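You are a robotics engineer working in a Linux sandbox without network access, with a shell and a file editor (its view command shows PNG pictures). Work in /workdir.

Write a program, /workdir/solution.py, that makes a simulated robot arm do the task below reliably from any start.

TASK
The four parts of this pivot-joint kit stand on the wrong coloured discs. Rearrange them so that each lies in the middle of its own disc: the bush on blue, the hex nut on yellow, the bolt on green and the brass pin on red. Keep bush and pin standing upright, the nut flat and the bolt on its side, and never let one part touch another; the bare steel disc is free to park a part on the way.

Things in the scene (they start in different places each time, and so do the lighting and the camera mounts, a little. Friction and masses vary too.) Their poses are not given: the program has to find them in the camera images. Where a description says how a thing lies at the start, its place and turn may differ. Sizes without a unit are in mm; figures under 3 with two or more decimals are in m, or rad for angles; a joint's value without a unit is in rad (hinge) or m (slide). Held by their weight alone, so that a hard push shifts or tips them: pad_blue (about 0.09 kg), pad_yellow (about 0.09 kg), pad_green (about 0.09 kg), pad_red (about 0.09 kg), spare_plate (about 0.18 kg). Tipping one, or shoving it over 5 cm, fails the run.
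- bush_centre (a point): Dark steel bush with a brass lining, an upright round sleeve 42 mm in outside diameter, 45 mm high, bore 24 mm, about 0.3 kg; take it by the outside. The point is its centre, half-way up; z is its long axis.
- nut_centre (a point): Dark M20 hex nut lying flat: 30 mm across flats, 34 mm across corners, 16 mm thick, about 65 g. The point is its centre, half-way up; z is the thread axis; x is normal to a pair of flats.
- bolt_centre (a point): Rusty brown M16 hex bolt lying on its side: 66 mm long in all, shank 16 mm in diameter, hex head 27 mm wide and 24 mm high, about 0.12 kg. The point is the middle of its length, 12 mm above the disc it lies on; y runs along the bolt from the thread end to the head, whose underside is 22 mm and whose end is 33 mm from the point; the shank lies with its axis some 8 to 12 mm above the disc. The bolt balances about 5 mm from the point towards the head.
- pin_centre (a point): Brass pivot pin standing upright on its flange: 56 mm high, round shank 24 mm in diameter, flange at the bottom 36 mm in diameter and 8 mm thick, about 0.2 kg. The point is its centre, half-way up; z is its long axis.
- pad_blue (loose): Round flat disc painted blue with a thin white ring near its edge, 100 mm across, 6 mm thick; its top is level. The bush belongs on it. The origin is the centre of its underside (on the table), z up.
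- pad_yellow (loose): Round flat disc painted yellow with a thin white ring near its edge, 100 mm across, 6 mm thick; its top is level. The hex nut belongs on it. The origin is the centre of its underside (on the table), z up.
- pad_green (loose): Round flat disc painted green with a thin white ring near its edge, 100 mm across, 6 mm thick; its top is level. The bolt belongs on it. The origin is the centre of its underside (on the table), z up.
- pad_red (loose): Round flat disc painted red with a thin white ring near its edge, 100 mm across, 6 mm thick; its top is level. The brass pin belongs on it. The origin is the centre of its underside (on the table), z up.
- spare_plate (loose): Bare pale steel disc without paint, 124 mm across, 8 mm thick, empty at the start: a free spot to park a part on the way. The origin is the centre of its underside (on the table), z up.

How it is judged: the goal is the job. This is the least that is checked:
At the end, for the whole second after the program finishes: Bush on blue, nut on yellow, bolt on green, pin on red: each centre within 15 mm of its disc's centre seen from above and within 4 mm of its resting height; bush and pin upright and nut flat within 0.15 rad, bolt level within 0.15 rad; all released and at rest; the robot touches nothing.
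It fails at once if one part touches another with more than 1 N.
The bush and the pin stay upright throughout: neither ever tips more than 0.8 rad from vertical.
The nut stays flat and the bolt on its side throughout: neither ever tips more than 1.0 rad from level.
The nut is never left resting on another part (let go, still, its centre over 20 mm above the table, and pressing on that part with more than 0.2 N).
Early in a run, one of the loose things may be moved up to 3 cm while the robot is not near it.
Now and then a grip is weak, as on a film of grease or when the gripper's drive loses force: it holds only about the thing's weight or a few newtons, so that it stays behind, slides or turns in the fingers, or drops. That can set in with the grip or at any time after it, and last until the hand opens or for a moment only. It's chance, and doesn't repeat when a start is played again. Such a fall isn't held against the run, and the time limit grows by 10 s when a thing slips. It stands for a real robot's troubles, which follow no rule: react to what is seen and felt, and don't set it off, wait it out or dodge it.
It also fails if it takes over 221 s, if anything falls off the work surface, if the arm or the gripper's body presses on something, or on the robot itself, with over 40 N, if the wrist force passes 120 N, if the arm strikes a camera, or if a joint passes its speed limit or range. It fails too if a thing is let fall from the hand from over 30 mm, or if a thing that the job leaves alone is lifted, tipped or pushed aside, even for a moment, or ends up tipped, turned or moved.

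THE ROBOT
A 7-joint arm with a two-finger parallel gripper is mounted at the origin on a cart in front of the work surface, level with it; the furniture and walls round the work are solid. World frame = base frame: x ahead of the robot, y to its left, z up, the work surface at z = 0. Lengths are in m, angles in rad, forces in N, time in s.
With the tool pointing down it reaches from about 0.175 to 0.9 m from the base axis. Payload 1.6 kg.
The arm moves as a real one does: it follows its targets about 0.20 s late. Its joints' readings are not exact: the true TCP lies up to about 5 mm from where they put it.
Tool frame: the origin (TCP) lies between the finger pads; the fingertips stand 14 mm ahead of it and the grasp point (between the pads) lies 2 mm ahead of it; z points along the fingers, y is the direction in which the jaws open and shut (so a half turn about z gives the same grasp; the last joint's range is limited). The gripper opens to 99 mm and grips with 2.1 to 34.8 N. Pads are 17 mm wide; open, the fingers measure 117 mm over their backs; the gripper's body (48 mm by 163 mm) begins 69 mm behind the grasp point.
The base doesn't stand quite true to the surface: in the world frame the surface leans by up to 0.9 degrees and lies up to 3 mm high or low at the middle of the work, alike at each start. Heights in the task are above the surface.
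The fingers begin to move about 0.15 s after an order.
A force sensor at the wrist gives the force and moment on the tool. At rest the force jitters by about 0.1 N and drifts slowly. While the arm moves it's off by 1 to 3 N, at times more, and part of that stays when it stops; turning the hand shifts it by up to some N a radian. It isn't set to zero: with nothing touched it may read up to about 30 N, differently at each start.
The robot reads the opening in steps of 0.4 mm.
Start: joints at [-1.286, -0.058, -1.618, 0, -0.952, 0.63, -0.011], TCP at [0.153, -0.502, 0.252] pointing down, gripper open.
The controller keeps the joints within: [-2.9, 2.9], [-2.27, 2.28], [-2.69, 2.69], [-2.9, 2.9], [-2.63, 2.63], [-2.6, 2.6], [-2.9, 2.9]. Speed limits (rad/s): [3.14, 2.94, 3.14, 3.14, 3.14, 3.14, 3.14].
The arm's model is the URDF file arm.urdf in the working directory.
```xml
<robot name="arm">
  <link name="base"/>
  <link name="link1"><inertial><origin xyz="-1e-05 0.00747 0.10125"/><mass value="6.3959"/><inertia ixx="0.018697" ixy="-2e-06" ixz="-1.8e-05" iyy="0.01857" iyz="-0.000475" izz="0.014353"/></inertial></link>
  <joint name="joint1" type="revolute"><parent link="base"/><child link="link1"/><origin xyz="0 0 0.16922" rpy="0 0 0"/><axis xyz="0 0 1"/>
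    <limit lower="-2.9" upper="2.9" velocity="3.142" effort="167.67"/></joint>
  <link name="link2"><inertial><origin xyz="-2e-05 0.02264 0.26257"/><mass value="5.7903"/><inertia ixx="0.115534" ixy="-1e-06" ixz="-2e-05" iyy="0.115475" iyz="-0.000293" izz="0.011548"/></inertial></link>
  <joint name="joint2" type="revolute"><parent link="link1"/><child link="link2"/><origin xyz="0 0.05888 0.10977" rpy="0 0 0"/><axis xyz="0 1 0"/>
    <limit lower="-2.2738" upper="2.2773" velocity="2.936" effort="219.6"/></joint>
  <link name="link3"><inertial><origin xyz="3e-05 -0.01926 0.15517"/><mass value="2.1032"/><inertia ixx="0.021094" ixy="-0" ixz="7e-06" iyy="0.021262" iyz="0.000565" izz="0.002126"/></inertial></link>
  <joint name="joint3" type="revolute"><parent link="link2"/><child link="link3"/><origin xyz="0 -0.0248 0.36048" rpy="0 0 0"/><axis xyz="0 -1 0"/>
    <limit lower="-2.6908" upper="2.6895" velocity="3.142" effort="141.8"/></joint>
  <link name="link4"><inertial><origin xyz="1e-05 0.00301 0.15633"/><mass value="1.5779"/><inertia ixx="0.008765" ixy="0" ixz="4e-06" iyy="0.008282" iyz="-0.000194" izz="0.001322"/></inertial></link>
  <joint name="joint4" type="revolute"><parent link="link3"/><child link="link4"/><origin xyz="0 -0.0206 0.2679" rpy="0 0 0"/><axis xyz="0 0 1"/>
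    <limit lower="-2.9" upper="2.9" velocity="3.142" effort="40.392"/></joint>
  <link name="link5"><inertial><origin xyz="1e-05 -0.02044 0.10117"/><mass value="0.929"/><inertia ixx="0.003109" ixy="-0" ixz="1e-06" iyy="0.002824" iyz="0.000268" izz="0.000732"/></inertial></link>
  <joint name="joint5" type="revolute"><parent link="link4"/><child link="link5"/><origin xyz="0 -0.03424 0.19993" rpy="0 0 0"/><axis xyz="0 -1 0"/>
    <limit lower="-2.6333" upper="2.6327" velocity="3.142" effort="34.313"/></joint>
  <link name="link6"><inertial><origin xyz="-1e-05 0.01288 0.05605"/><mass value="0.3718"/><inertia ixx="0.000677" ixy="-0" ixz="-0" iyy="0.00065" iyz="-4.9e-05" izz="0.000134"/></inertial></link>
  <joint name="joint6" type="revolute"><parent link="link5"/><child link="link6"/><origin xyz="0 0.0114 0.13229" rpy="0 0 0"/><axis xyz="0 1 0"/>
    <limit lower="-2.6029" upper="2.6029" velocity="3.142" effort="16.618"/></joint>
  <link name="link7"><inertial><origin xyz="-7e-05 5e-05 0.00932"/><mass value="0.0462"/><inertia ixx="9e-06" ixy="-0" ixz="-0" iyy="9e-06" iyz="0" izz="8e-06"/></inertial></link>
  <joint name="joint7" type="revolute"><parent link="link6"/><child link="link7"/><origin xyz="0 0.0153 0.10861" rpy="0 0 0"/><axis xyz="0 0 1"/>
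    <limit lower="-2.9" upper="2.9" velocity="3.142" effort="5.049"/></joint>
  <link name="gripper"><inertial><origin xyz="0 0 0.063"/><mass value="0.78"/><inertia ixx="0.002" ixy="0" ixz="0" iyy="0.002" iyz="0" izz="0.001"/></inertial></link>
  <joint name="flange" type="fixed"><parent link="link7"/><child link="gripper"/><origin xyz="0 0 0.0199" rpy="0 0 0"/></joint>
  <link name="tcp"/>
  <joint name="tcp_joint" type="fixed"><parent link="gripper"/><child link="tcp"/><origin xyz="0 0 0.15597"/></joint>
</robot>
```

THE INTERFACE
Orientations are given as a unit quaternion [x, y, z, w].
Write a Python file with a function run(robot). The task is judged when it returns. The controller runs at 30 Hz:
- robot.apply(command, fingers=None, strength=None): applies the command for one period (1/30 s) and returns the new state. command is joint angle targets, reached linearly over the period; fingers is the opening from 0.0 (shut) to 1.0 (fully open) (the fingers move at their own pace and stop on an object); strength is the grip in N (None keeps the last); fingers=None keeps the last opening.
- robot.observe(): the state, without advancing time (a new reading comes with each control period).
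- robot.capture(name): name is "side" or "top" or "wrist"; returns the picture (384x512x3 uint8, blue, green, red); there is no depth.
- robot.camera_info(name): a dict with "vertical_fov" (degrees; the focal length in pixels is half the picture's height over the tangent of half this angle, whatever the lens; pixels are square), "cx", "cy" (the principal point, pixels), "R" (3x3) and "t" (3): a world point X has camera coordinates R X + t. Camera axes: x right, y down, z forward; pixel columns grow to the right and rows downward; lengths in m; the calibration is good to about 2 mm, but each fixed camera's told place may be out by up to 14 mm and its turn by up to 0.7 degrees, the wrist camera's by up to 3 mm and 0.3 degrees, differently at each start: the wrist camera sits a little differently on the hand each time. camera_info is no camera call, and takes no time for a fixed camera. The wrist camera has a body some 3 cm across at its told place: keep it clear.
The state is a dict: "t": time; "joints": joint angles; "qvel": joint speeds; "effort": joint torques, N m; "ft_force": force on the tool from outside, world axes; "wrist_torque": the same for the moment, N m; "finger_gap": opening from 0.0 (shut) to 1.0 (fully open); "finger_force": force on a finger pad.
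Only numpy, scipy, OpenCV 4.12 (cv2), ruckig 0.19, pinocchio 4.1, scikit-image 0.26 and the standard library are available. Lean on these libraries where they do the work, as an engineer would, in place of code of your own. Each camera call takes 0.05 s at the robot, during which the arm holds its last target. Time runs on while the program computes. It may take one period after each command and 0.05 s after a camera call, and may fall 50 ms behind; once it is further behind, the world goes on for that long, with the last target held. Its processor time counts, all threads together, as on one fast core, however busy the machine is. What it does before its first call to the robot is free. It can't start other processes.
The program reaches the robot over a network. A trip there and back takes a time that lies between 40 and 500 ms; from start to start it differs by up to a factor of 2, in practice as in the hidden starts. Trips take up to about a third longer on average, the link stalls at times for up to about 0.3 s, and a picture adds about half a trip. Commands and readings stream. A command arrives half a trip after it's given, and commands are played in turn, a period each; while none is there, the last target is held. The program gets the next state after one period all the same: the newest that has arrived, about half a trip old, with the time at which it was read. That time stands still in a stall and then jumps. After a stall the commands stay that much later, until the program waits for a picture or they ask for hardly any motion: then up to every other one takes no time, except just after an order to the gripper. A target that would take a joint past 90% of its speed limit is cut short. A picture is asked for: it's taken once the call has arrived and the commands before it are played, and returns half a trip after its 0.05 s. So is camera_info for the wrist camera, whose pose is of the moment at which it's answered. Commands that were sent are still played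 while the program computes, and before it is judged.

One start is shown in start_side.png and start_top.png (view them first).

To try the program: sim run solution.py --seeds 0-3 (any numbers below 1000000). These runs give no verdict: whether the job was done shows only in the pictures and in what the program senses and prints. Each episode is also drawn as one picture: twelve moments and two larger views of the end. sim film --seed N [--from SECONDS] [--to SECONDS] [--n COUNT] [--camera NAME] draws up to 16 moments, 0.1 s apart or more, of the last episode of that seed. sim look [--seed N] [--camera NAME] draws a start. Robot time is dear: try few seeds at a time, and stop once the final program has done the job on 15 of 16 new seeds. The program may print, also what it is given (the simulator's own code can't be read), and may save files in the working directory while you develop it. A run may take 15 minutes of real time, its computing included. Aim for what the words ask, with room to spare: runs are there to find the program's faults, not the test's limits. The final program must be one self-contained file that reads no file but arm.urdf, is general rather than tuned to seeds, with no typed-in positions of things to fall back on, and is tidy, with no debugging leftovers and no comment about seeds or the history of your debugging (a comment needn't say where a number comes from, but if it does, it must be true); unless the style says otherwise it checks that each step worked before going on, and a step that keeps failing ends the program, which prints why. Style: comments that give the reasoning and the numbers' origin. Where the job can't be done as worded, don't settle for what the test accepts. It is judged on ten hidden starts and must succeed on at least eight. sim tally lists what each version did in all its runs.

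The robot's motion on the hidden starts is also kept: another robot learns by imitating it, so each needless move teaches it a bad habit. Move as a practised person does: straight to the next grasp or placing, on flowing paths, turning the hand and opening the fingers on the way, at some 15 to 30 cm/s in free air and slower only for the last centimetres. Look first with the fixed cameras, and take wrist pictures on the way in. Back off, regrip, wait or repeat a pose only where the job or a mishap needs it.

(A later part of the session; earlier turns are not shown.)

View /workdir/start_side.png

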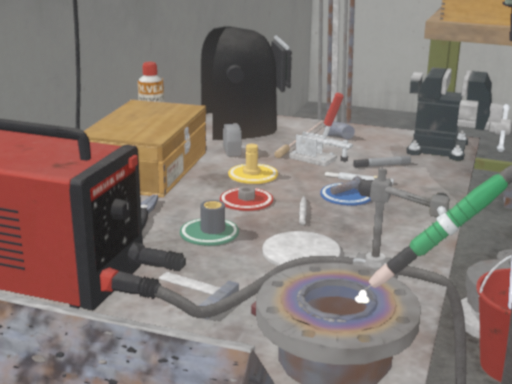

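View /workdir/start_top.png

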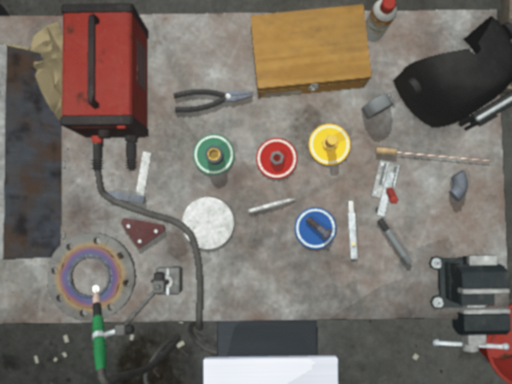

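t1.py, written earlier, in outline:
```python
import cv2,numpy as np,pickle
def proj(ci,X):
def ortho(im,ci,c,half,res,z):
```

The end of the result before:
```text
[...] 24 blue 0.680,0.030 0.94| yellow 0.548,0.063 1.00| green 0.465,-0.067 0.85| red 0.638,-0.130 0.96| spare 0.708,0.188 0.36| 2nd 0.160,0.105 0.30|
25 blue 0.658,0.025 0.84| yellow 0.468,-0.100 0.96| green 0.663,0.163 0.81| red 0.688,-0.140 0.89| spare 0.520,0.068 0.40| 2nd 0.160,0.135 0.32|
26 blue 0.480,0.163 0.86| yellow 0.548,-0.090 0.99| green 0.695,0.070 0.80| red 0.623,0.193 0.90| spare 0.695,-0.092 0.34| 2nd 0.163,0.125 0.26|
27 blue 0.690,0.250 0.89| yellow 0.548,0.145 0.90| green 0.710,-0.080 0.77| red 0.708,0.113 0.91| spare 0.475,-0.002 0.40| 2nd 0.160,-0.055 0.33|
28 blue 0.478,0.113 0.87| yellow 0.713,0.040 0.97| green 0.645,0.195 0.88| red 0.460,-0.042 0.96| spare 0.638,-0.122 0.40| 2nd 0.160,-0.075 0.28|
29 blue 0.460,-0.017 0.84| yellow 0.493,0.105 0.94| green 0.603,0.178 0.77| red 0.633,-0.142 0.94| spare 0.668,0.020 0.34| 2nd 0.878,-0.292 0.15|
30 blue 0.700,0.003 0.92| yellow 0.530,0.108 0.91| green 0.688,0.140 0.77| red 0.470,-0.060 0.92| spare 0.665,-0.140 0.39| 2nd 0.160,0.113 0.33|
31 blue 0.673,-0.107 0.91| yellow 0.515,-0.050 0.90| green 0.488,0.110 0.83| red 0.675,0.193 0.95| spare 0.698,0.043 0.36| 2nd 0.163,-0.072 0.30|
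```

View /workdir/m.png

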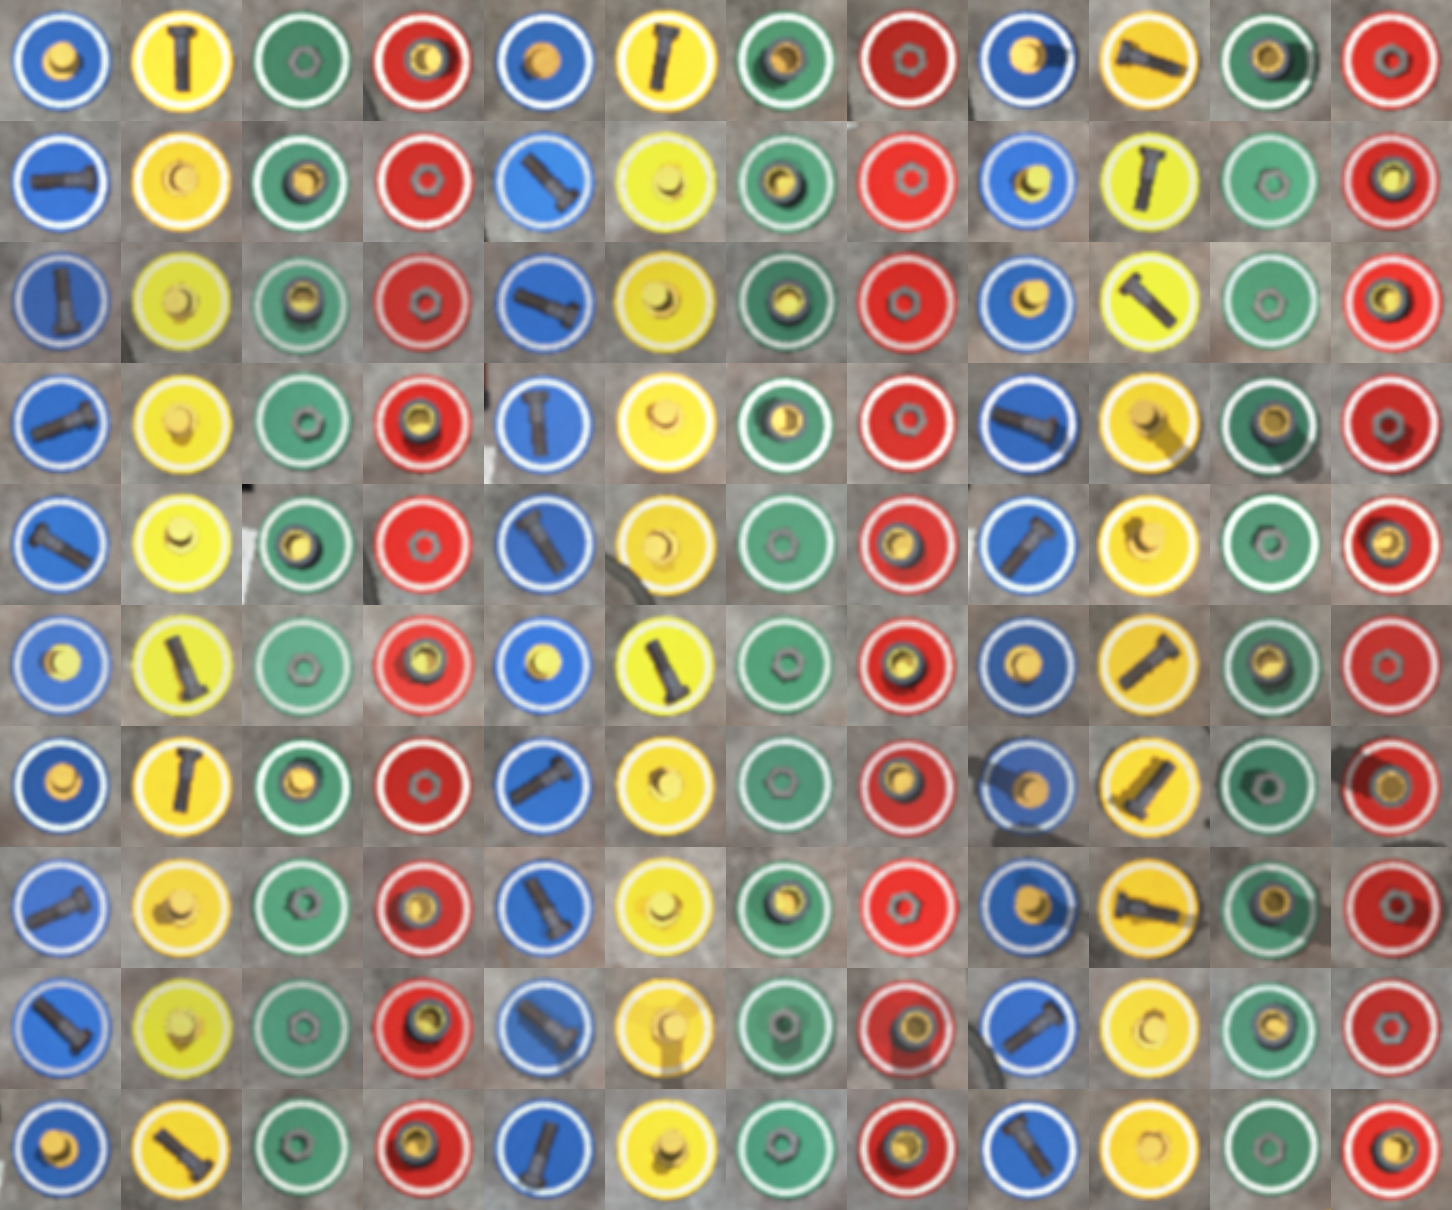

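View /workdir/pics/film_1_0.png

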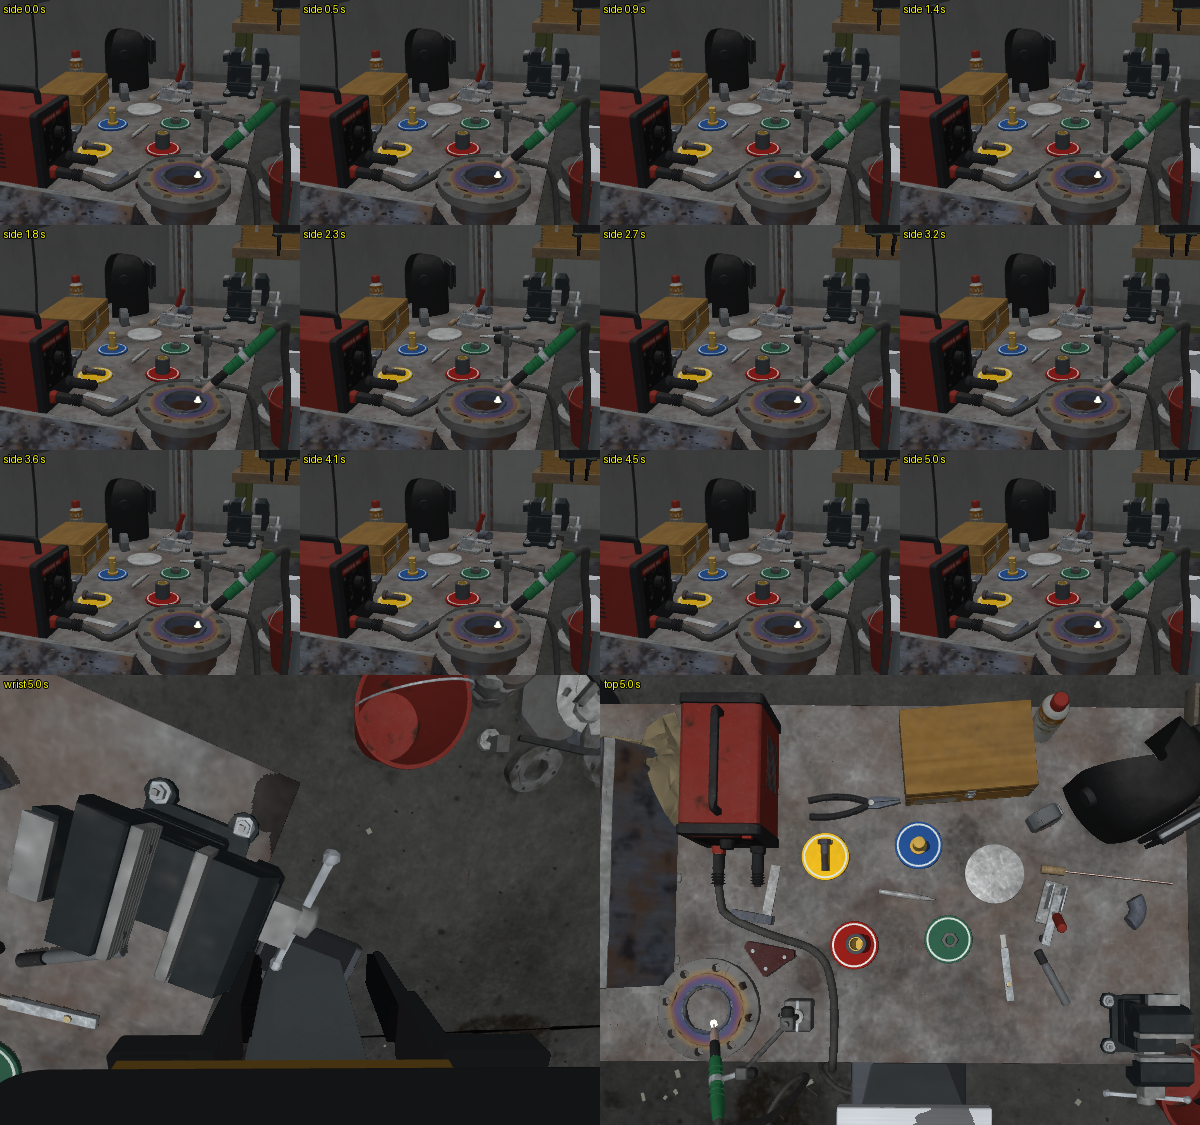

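```bash
cd /workdir; cat > collect.py <<'E'
import numpy as np, cv2, pickle, time, glob, pinocchio as pin
np.set_printoptions(precision=4,suppress=True)
E
sed -n '/^def proj/,/^if __name__/p' t1.py | head -n -1 >> collect.py
cat >> collect.py <<'E'
m=pin.buildModelFromUrdf('arm.urdf'); d=m.createData(); F=m.getFrameId('tcp')
def fk(q):
    pin.framesForwardKinematics(m,d,q); return d.oMf[F].homogeneous.copy()
def rot(y): return np.array([[np.cos(y),np.sin(y),0],[np.sin(y),-np.cos(y),0],[0,0,-1.]])
def ik(p,q):
    q=q.copy(); free=[0,1,2,3,4,6]
    for _ in range(4):
        T=fk(q); e=np.r_[p[:3]-T[:3,3],pin.log3(rot(p[3])@T[:3,:3].T)]
        J=pin.computeFrameJacobian(m,d,q,F,pin.LOCAL_WORLD_ALIGNED)[:,free]
        q[free]+=np.linalg.solve(J,e)
    return q
def run(robot):
    s=robot.observe(); q=np.array(s['joints']); T=fk(q); p=np.r_[T[:3,3],np.arctan2(T[1,0],T[0,0])]
    out=dict(w=[],log=[])
    for n in ['top','side']: out[n]=(robot.capture(n),robot.camera_info(n))
    D=discs(*out['top']); out['D']=D
    def go(g,fingers=0.7,settle=12):
        nonlocal p,q
        g=np.array(g); n=int(30*max(0.7,np.linalg.norm(g[:3]-p[:3])/0.17,abs(g[3]-p[3])/0.9))
        for u in np.minimum(1,np.arange(1,n+settle+1)/n):
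            q=ik(p+(g-p)*u**3*(10-15*u+6*u*u),q); s=robot.apply(q,fingers=fingers); out['log'].append((q,s))
        p=g
    def snap(n):
        im=robot.capture('wrist'); ci=robot.camera_info('wrist'); s=robot.observe()
        C=np.eye(4);C[:3,:3]=ci['R'].T;C[:3,3]=-ci['R'].T@ci['t']
        E=np.linalg.inv(fk(s['joints']))@C
        print(n,p,E[:3,3],pin.log3(E[:3,:3]),(fk(s['joints'])[:3,3]-p[:3])*1000,s['ft_force'],q)
        out['w'].append((n,im,ci,s['joints'],p))
    names=sorted(['blue','yellow','green','red','spare'],key=lambda n:D[n][0][1])
    go([0.4,-0.3,0.25,2.4],settle=0)
    for n in names:
        c=D[n][0]
        go([c[0],c[1],0.11,np.pi]); snap(n)
        if n==names[1]:
            go([c[0],c[1],0.11,np.pi-1.5]); snap(n)
            go([c[0],c[1],0.11,np.pi+1.5]); snap(n)
            go([c[0]-0.04,c[1]+0.1,0.11,np.pi]); snap(n)
            go([0.58,0.03,0.28,np.pi]); snap(n)
    pickle.dump(out,open(f"d/col_{len(glob.glob('d/col_*'))}.pkl",'wb'))
E
sim run collect.py --seeds 12; python -c "
import pickle,cv2,numpy as np
o=pickle.load(open('d/col_0.pkl','rb')); I=[w[1] for w in o['w']]
cv2.imwrite('m.png',np.vstack([np.hstack(I[i:i+3]) for i in (0,3,6)]))"
```

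View /workdir/m.png

```text
seed 12: ran (30.21 s, 0.1 s of it while the program computed)
  peaks (forces smoothed over 0.04 s; joint_speed as a share of its limit): {'wrist_N': 0.76, 'joint_speed': 0.61}
  printed:
    spare [ 0.6625 -0.11    0.11    3.1416] [-0.0754  0.0055 -0.1364] [-0.2216  0.2223 -1.5589] [-0.0028  0.0097  0.0294] [ 3.236   6.1618 -1.7028] [-0.1734  0.3957 -1.4129  0.     -0.7032  0.6298 -0.1734]
    blue [ 0.435  -0.09    0.11    3.1416] [-0.0754  0.0055 -0.1364] [-0.2215  0.2223 -1.5588] [ 0.031  -0.0174 -0.0182] [ 3.5511  6.0263 -1.9731] [-0.2174 -0.2342 -2.0827 -0.     -0.6633  0.6298 -0.2174]
    blue [ 0.435  -0.09    0.11    1.6416] [-0.0754  0.0055 -0.1364] [-0.2215  0.2223 -1.5588] [ 0.0003 -0.0132 -0.0003] [ 2.0839  7.5537 -1.7733] [-0.2174 -0.2342 -2.0827 -0.     -0.6633  0.6298  1.2826]
    blue [ 0.435  -0.09    0.11    4.6416] [-0.0754  0.0055 -0.1364] [-0.2215  0.2223 -1.5589] [-0.0007 -0.0151  0.0009] [ 4.8644  7.3716 -1.8179] [-0.2174 -0.2342 -2.0827  0.     -0.6633  0.6298 -1.7174]
    blue [0.395  0.01   0.11   3.1416] [-0.0754  0.0055 -0.1364] [-0.2216  0.2223 -1.5589] [-0.002  -0.0254 -0.0169] [ 3.2633  6.0744 -1.5174] [ 0.0103 -0.3908 -2.201  -0.     -0.7017  0.6298  0.0103]
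    blue [0.58   0.03   0.28   3.1416] [-0.0754  0.0055 -0.1364] [-0.2215  0.2223 -1.5588] [-0.0464 -0.0224  0.0081] [ 3.4902  6.2305 -1.7897] [ 0.0415  0.1006 -1.398  -0.     -1.0132  0.6298  0.0415]
    yellow [0.69   0.055  0.11   3.1416] [-0.0754  0.0055 -0.1364] [-0.2216  0.2223 -1.5588] [ 0.0044 -0.0167  0.0749] [ 3.2679  6.0856 -1.7467] [ 0.071   0.4526 -1.3376 -0.     -0.7216  0.6298  0.071 ]
    red [0.4625 0.1325 0.11   3.1416] [-0.0754  0.0055 -0.1364] [-0.2215  0.2223 -1.5589] [ 0.0199  0.0483 -0.0218] [ 3.1328  6.2323 -1.7361] [ 0.2667 -0.1243 -1.9885 -0.     -0.6476  0.6298  0.2667]
    green [0.6325 0.245  0.11   3.1416] [-0.0754  0.0055 -0.1364] [-0.2216  0.2224 -1.5588] [-0.0334 -0.024   0.0408] [ 3.3427  6.1627 -1.563 ] [ 0.3608  0.4142 -1.3887  0.     -0.7089  0.6298  0.3608]
seed 12 drawn, picture: /workdir/pics/film_2_12.png
1 run
```

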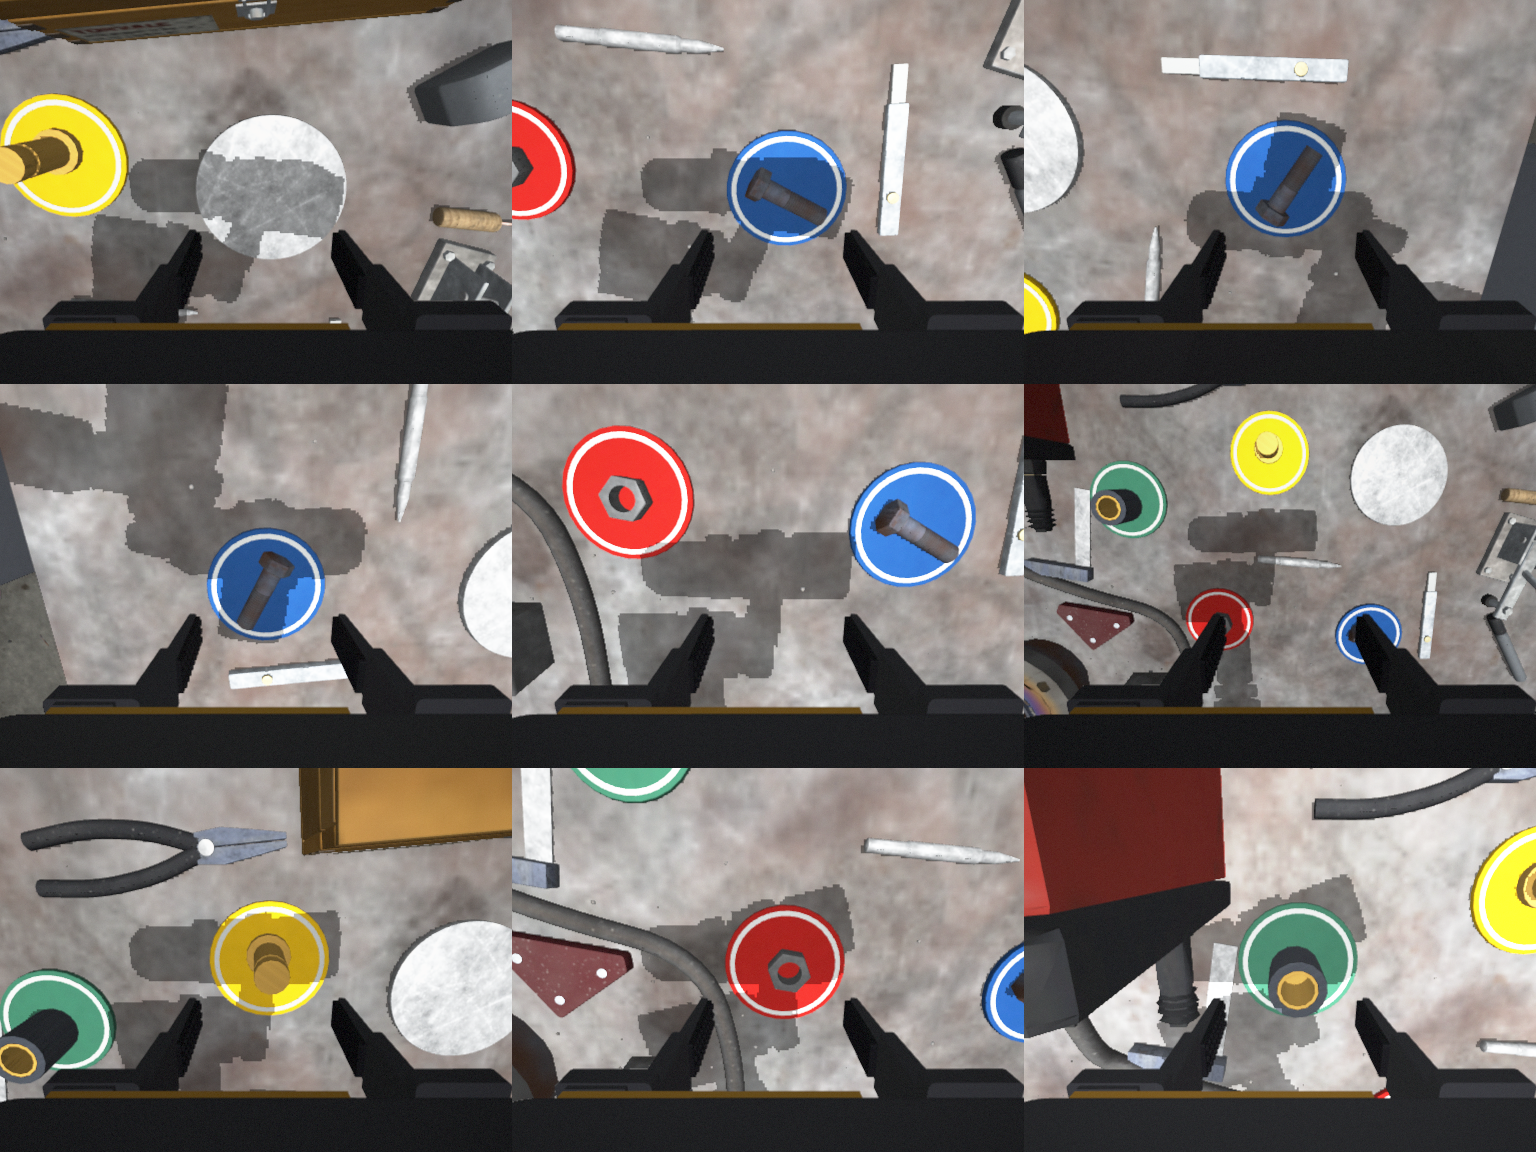

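```bash
cd /workdir; cat > t2.py <<'E'
import pickle,cv2,numpy as np
from t1 import *
from scipy.optimize import least_squares
np.set_printoptions(precision=4,suppress=True)
o=pickle.load(open('d/col_0.pkl','rb')); I=[w[1] for w in o['w']]
z=lambda i,x,y: cv2.resize(I[i][y-70:y+70,x-70:x+70],None,fx=3.5,fy=3.5,interpolation=cv2.INTER_CUBIC)
g=cv2.resize((255*(I[6][215:345,150:390]/255)**0.45).astype(np.uint8),(1470,796),interpolation=cv2.INTER_NEAREST)
cv2.imwrite('m.png',np.vstack([np.hstack([z(1,275,190),z(6,270,190),z(7,275,195)]),np.hstack([z(8,275,200),z(4,400,140),z(5,245,70)]),g]))
def back(ci,uv,z):
    f=192/np.tan(np.radians(ci['vertical_fov'])/2); d=np.c_[(uv-[ci['cx'],ci['cy']])/f,np.ones(len(uv))]@ci['R']; c=-ci['R'].T@ci['t']
    return c+d*((z-c[2])/d[:,2:])
for k,(n0,im,ci,q,p) in enumerate(o['w']):
  for n in HUE:
    c=o['D'][n][0].copy(); uv=proj(ci,c)
    if not(30<uv[0]<480 and 30<uv[1]<260): continue
    f=im.astype(np.float32); w=f.min(2)
    for it,span in enumerate([.016,.006,.004]):
        a=np.linspace(0,2*np.pi,120,endpoint=False); r=np.arange(-span,span,0.0002)+0.045
        X=c+np.stack([np.cos(a),np.sin(a),0*a],1)[:,None]*r[None,:,None]
        P=cv2.remap(w,proj(ci,X).astype(np.float32),None,cv2.INTER_LINEAR)
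        kx=np.arange(-22,23)*0.2; K=np.where(abs(kx)<2,1,-19/26.)
        S=cv2.filter2D(P,-1,K[None],borderType=cv2.BORDER_REPLICATE); pts=X[np.arange(120),S.argmax(1)]
        s=least_squares(lambda x:np.linalg.norm(pts[:,:2]-x[:2],axis=1)-x[2],[c[0],c[1],0.045],loss='cauchy',f_scale=0.0005); c[:2]=s.x[:2]
    print(k,n,uv.round(),s.x*1000,np.median(abs(s.fun))*1000)
    if k==7: print(np.c_[r*1000,np.median(P,0)][::2].T)
L=o['log']; qc=np.array([l[0] for l in L]); qs=np.array([l[1]['joints'] for l in L]); t=np.array([l[1]['t'] for l in L]); F=np.array([l[1]['ft_force'] for l in L])
j=np.where(np.diff(t)>0.4)[0]; print(j,np.diff(t)[j])
for i in range(j[1]-30,j[1]+1): print(round(t[i],3),(qc[i,1]-qc[j[1],1]).round(4),(qs[i,1]-qc[j[1],1]).round(4),F[i])
print(F.std(0),F.min(0),F.max(0))
E
python t2.py
```

View /workdir/m.png

```text
0 yellow [ 58. 162.] [692.5901  50.6134  43.8913] 0.09882486052698383
1 blue [263. 194.] [437.631  -99.5146  43.6965] 0.09442940292112012
2 blue [263. 194.] [ 436.9457 -100.55     43.6233] 0.026477777314945494
3 blue [263. 194.] [436.8406 -98.3039  43.6397] 0.05415959448025823
4 blue [389. 146.] [436.7316 -99.2261  43.5698] 0.041848969919537626
4 red [104. 111.] [461.5647 123.8782  43.7761] 0.029437383409696566
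5 blue [340. 252.] [436.8664 -97.217   43.7312] 0.11950329795377274
5 yellow [241.  71.] [691.7505  49.2003  43.8872] 0.09782336558502441
5 green [ 97. 118.] [634.2667 236.8548  44.0053] 0.024790829647857587
5 red [190. 236.] [461.1189 125.8653  43.8352] 0.06406278817530642
6 yellow [263. 194.] [690.8099  49.8168  43.6432] 0.0507901878536339
6 green [ 47. 256.] [633.1519 236.9879  43.832 ] 0.041212084586541436
7 red [263. 194.] [459.819  124.3817  43.7846] 0.020706874156239258
[[ 41.      41.4     41.8     42.2     42.6     43.      43.4     43.8
   44.2     44.6     45.      45.4     45.8     46.2     46.6     47.
   47.4     47.8     48.2     48.6   ]
 [ 64.3545 107.4199 152.4648 189.6484 207.9961 212.2974 212.0312 212.7192
  212.7285 210.2705 200.6982 174.9336 134.3047  89.8223  55.8164  36.9961
   33.4507  33.0059  33.5024  35.1719]]
8 green [263. 194.] [631.6144 235.9869  43.8067] 0.028381637220339928
[129 181 242 353 414 470 518 572] [0.825  0.8667 0.8416 0.8416 0.825  0.825  0.8416 0.8166]
6.783 0.2664 0.5974 [ 4.1589  6.854  -0.9953]
6.817 0.238 0.5858 [ 3.4763  6.4297 -1.2813]
6.842 0.2101 0.5758 [ 4.6945  6.5891 -2.2202]
6.883 0.1832 0.5567 [ 3.92    6.9699 -1.76  ]
6.917 0.1574 0.5393 [ 4.5674  8.4249 -0.2252]
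6.95 0.133 0.52 [ 5.1656  8.1772 -2.2049]
6.983 0.1103 0.4989 [ 5.5597  7.7918 -1.5751]
7.017 0.0894 0.4762 [ 4.6632  6.111  -1.5973]
7.05 0.0706 0.452 [ 5.5493  6.5957 -4.403 ]
7.083 0.0541 0.4266 [ 6.4356  6.5607 -1.3366]
7.117 0.0398 0.4002 [ 3.6525  6.3017 -1.5403]
7.15 0.0279 0.3729 [ 1.1459  5.2098 -1.3474]
7.183 0.0184 0.345 [0.3579 5.1935 0.535 ]
7.217 0.0111 0.3167 [1.7278 5.6701 0.0722]
7.25 0.0059 0.2884 [ 1.6956  4.6011 -0.586 ]
7.292 0.0026 0.2532 [ 1.955   5.0407 -1.4189]
7.317 0.0008 0.2324 [ 2.9003  4.7152 -1.4333]
7.342 0.0001 0.212 [ 4.5029  4.4206 -1.1143]
7.383 -0.0 0.1796 [ 3.7548  5.896  -0.3139]
7.417 0.0 0.1553 [4.8138 4.0786 0.0673]
7.45 0.0 0.1325 [ 4.277   5.1209 -0.116 ]
7.483 0.0 0.1114 [ 3.7651  6.9677 -0.9497]
7.517 0.0 0.0918 [ 4.4413  6.565  -0.9889]
7.55 0.0 0.074 [ 5.2882  5.9044 -1.9115]
7.583 0.0 0.0581 [3.5381 5.6161 0.0526]
7.617 -0.0 0.0442 [2.4361 6.4858 0.1797]
7.65 0.0 0.0323 [ 2.618   6.1268 -0.9048]
7.683 0.0 0.0226 [ 3.1261  5.7462 -2.1632]
7.725 0.0 0.0135 [ 3.1092  6.2798 -1.5465]
7.733 0.0 0.0121 [ 3.2565  6.08   -1.1849]
7.775 0.0 0.0069 [ 3.3744  6.0375 -1.6342]
[1.163  0.9652 0.8036] [-0.1821  3.8166 -5.4473] [ 7.2856 10.3607  0.7855]
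```

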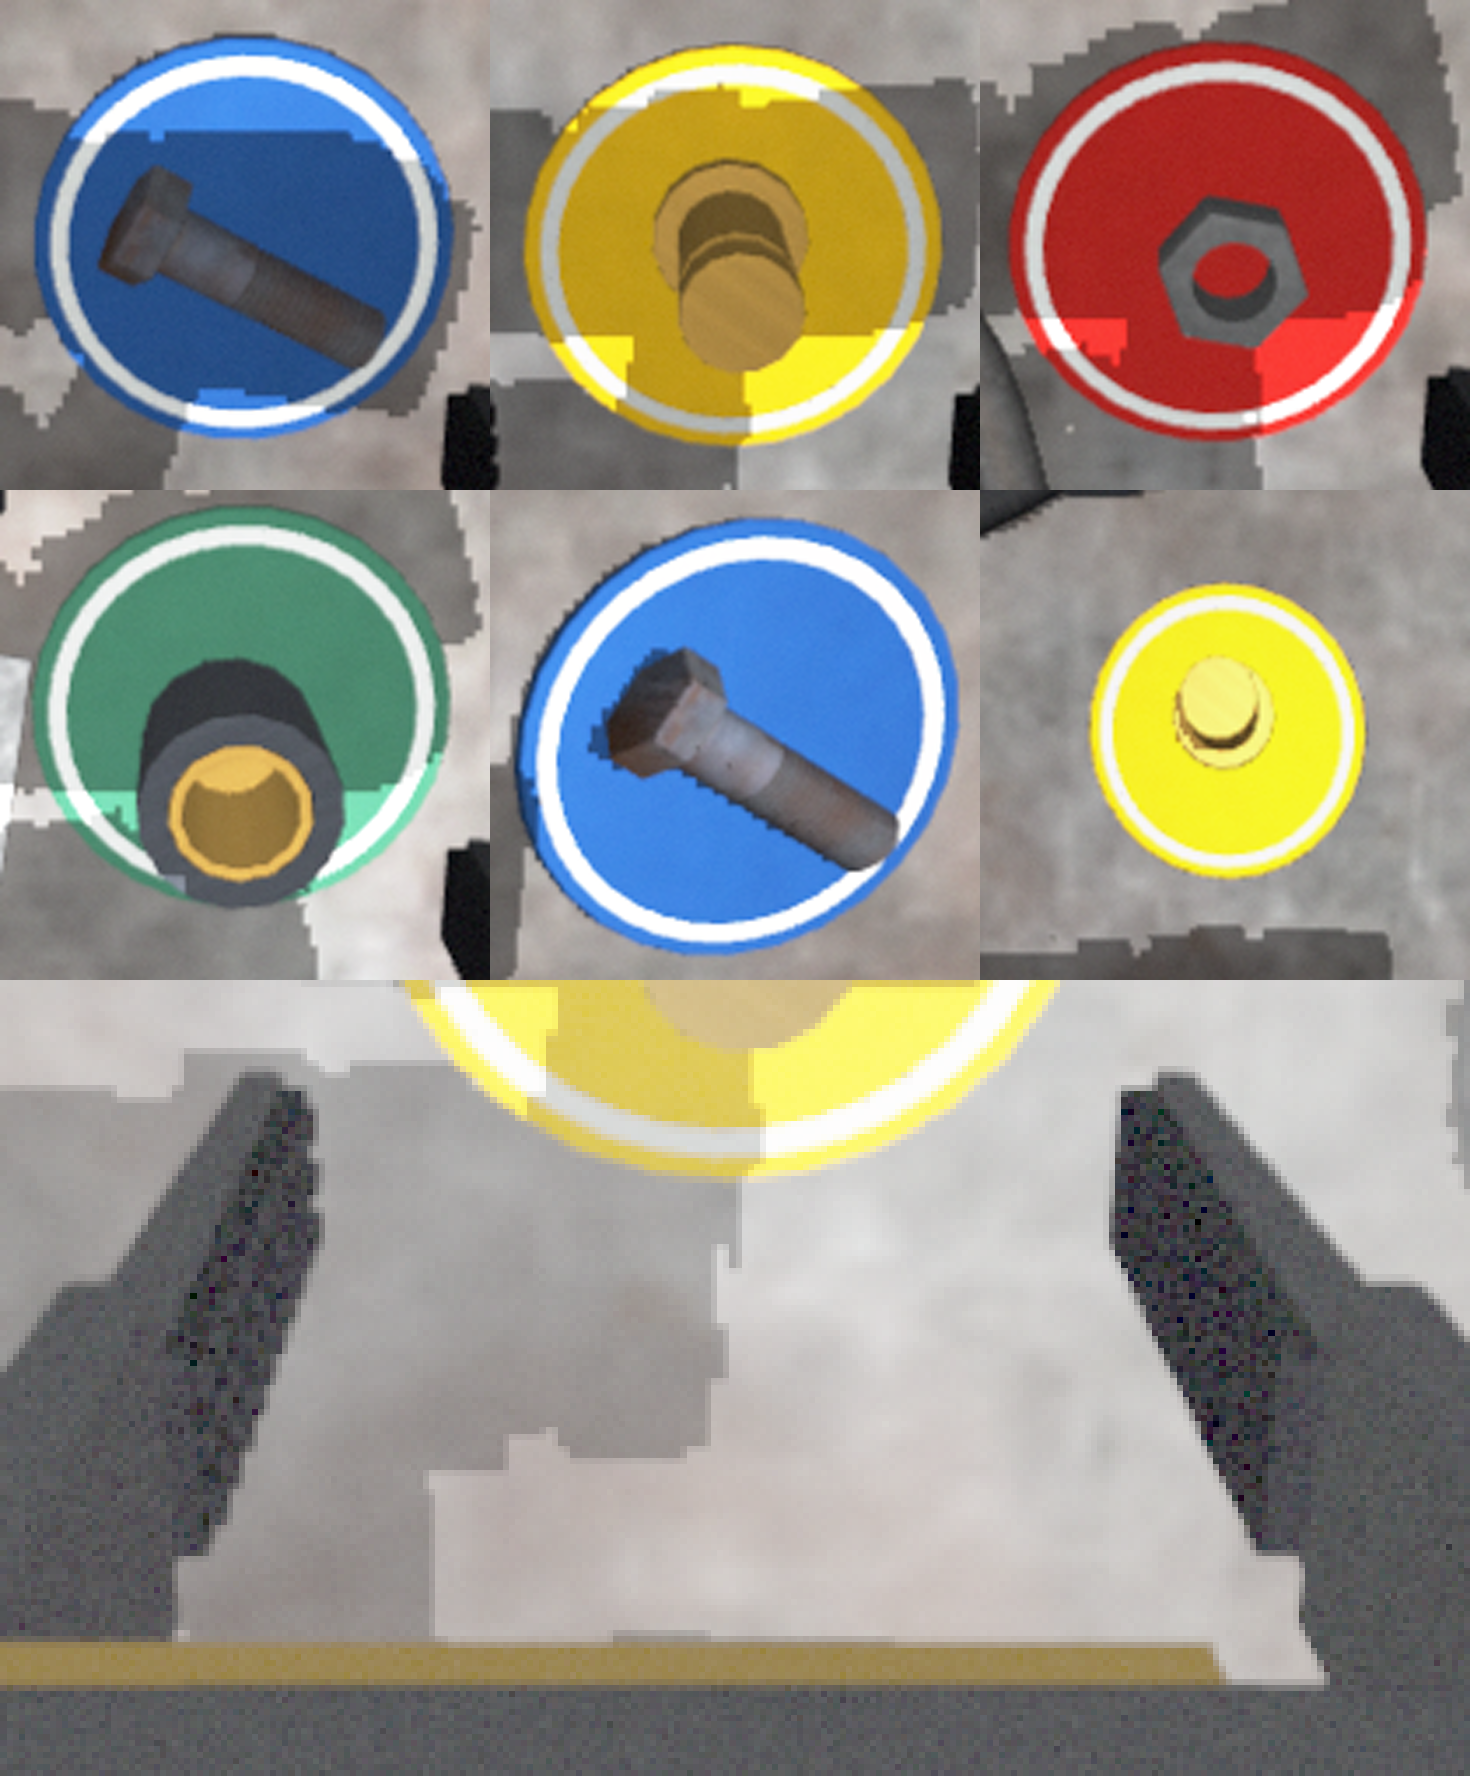

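```bash
cd /workdir; for s in $(seq 0 12); do p=$(sim look --seed $s --camera wrist | awk '{print $2}'); cp $p d/wr_$s.png; done
cat > t3.py <<'E'
from t1 import *
T=[]
for s in range(12):
    im=cv2.imread(f'd/wr_{s}.png'); T.append((255*(im[215:350,100:430]/255)**0.5).astype(np.uint8))
    g=cv2.GaussianBlur(im.max(2),(3,3),0); m=g[215:262,340:400]<45; ys,xs=np.nonzero(m); 
    col=im[310:350,230:240].mean(1); y=(col[:,2]-col[:,0]); y=np.clip(y-15,0,None)
    print(s,ys.min()+215,xs.min()+340,310+(y*np.arange(40)).sum()/y.sum())
A=np.vstack([np.hstack(T[i:i+4]) for i in (0,4,8)])
B=[]
for k in [0,4,6,8,9,10,20,23]:
    im=cv2.imread(f'd/top_{k}.png'); o,X=ortho(im,ci,(0.6,0),0.41125,0.0025,0.0); o=o[:330,:330]
    h=cv2.cvtColor(o,cv2.COLOR_BGR2HSV); v=np.median(h[...,2])
    m=((h[...,1]>90)|(h[...,2]<0.45*v)).astype(np.uint8)
    m=cv2.morphologyEx(m,cv2.MORPH_CLOSE,np.ones((3,3)))
    for n,(p,s) in discs(im,ci).items(): m[np.linalg.norm(X[:330,:330,:2]-p[:2],axis=-1)<0.056]=0
    t=cv2.morphologyEx(m,cv2.MORPH_OPEN,np.ones((23,23)))
    o=o.copy(); o[cv2.Canny(t*255,1,2)>0]=(0,255,0); B.append(o[::-1,::-1])
cv2.imwrite('m.png',np.vstack([A,np.hstack(B[:4]),np.hstack(B[4:])]))
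E
python t3.py
```

View /workdir/m.png

View /workdir/pics/film_2_12.png

```text
0 236 360 331.7485993132116
1 250 355 329.1932868493595
2 236 358 330.3645652593021
3 234 360 326.7754522880454
4 230 358 316.05
5 226 359 314.0456152758133
6 233 361 330.37970204841713
7 232 357 325.8029484029484
8 234 356 328.185303514377
9 235 362 327.1617929050815
10 235 353 325.9271827500884
11 237 360 328.80484063405487
```

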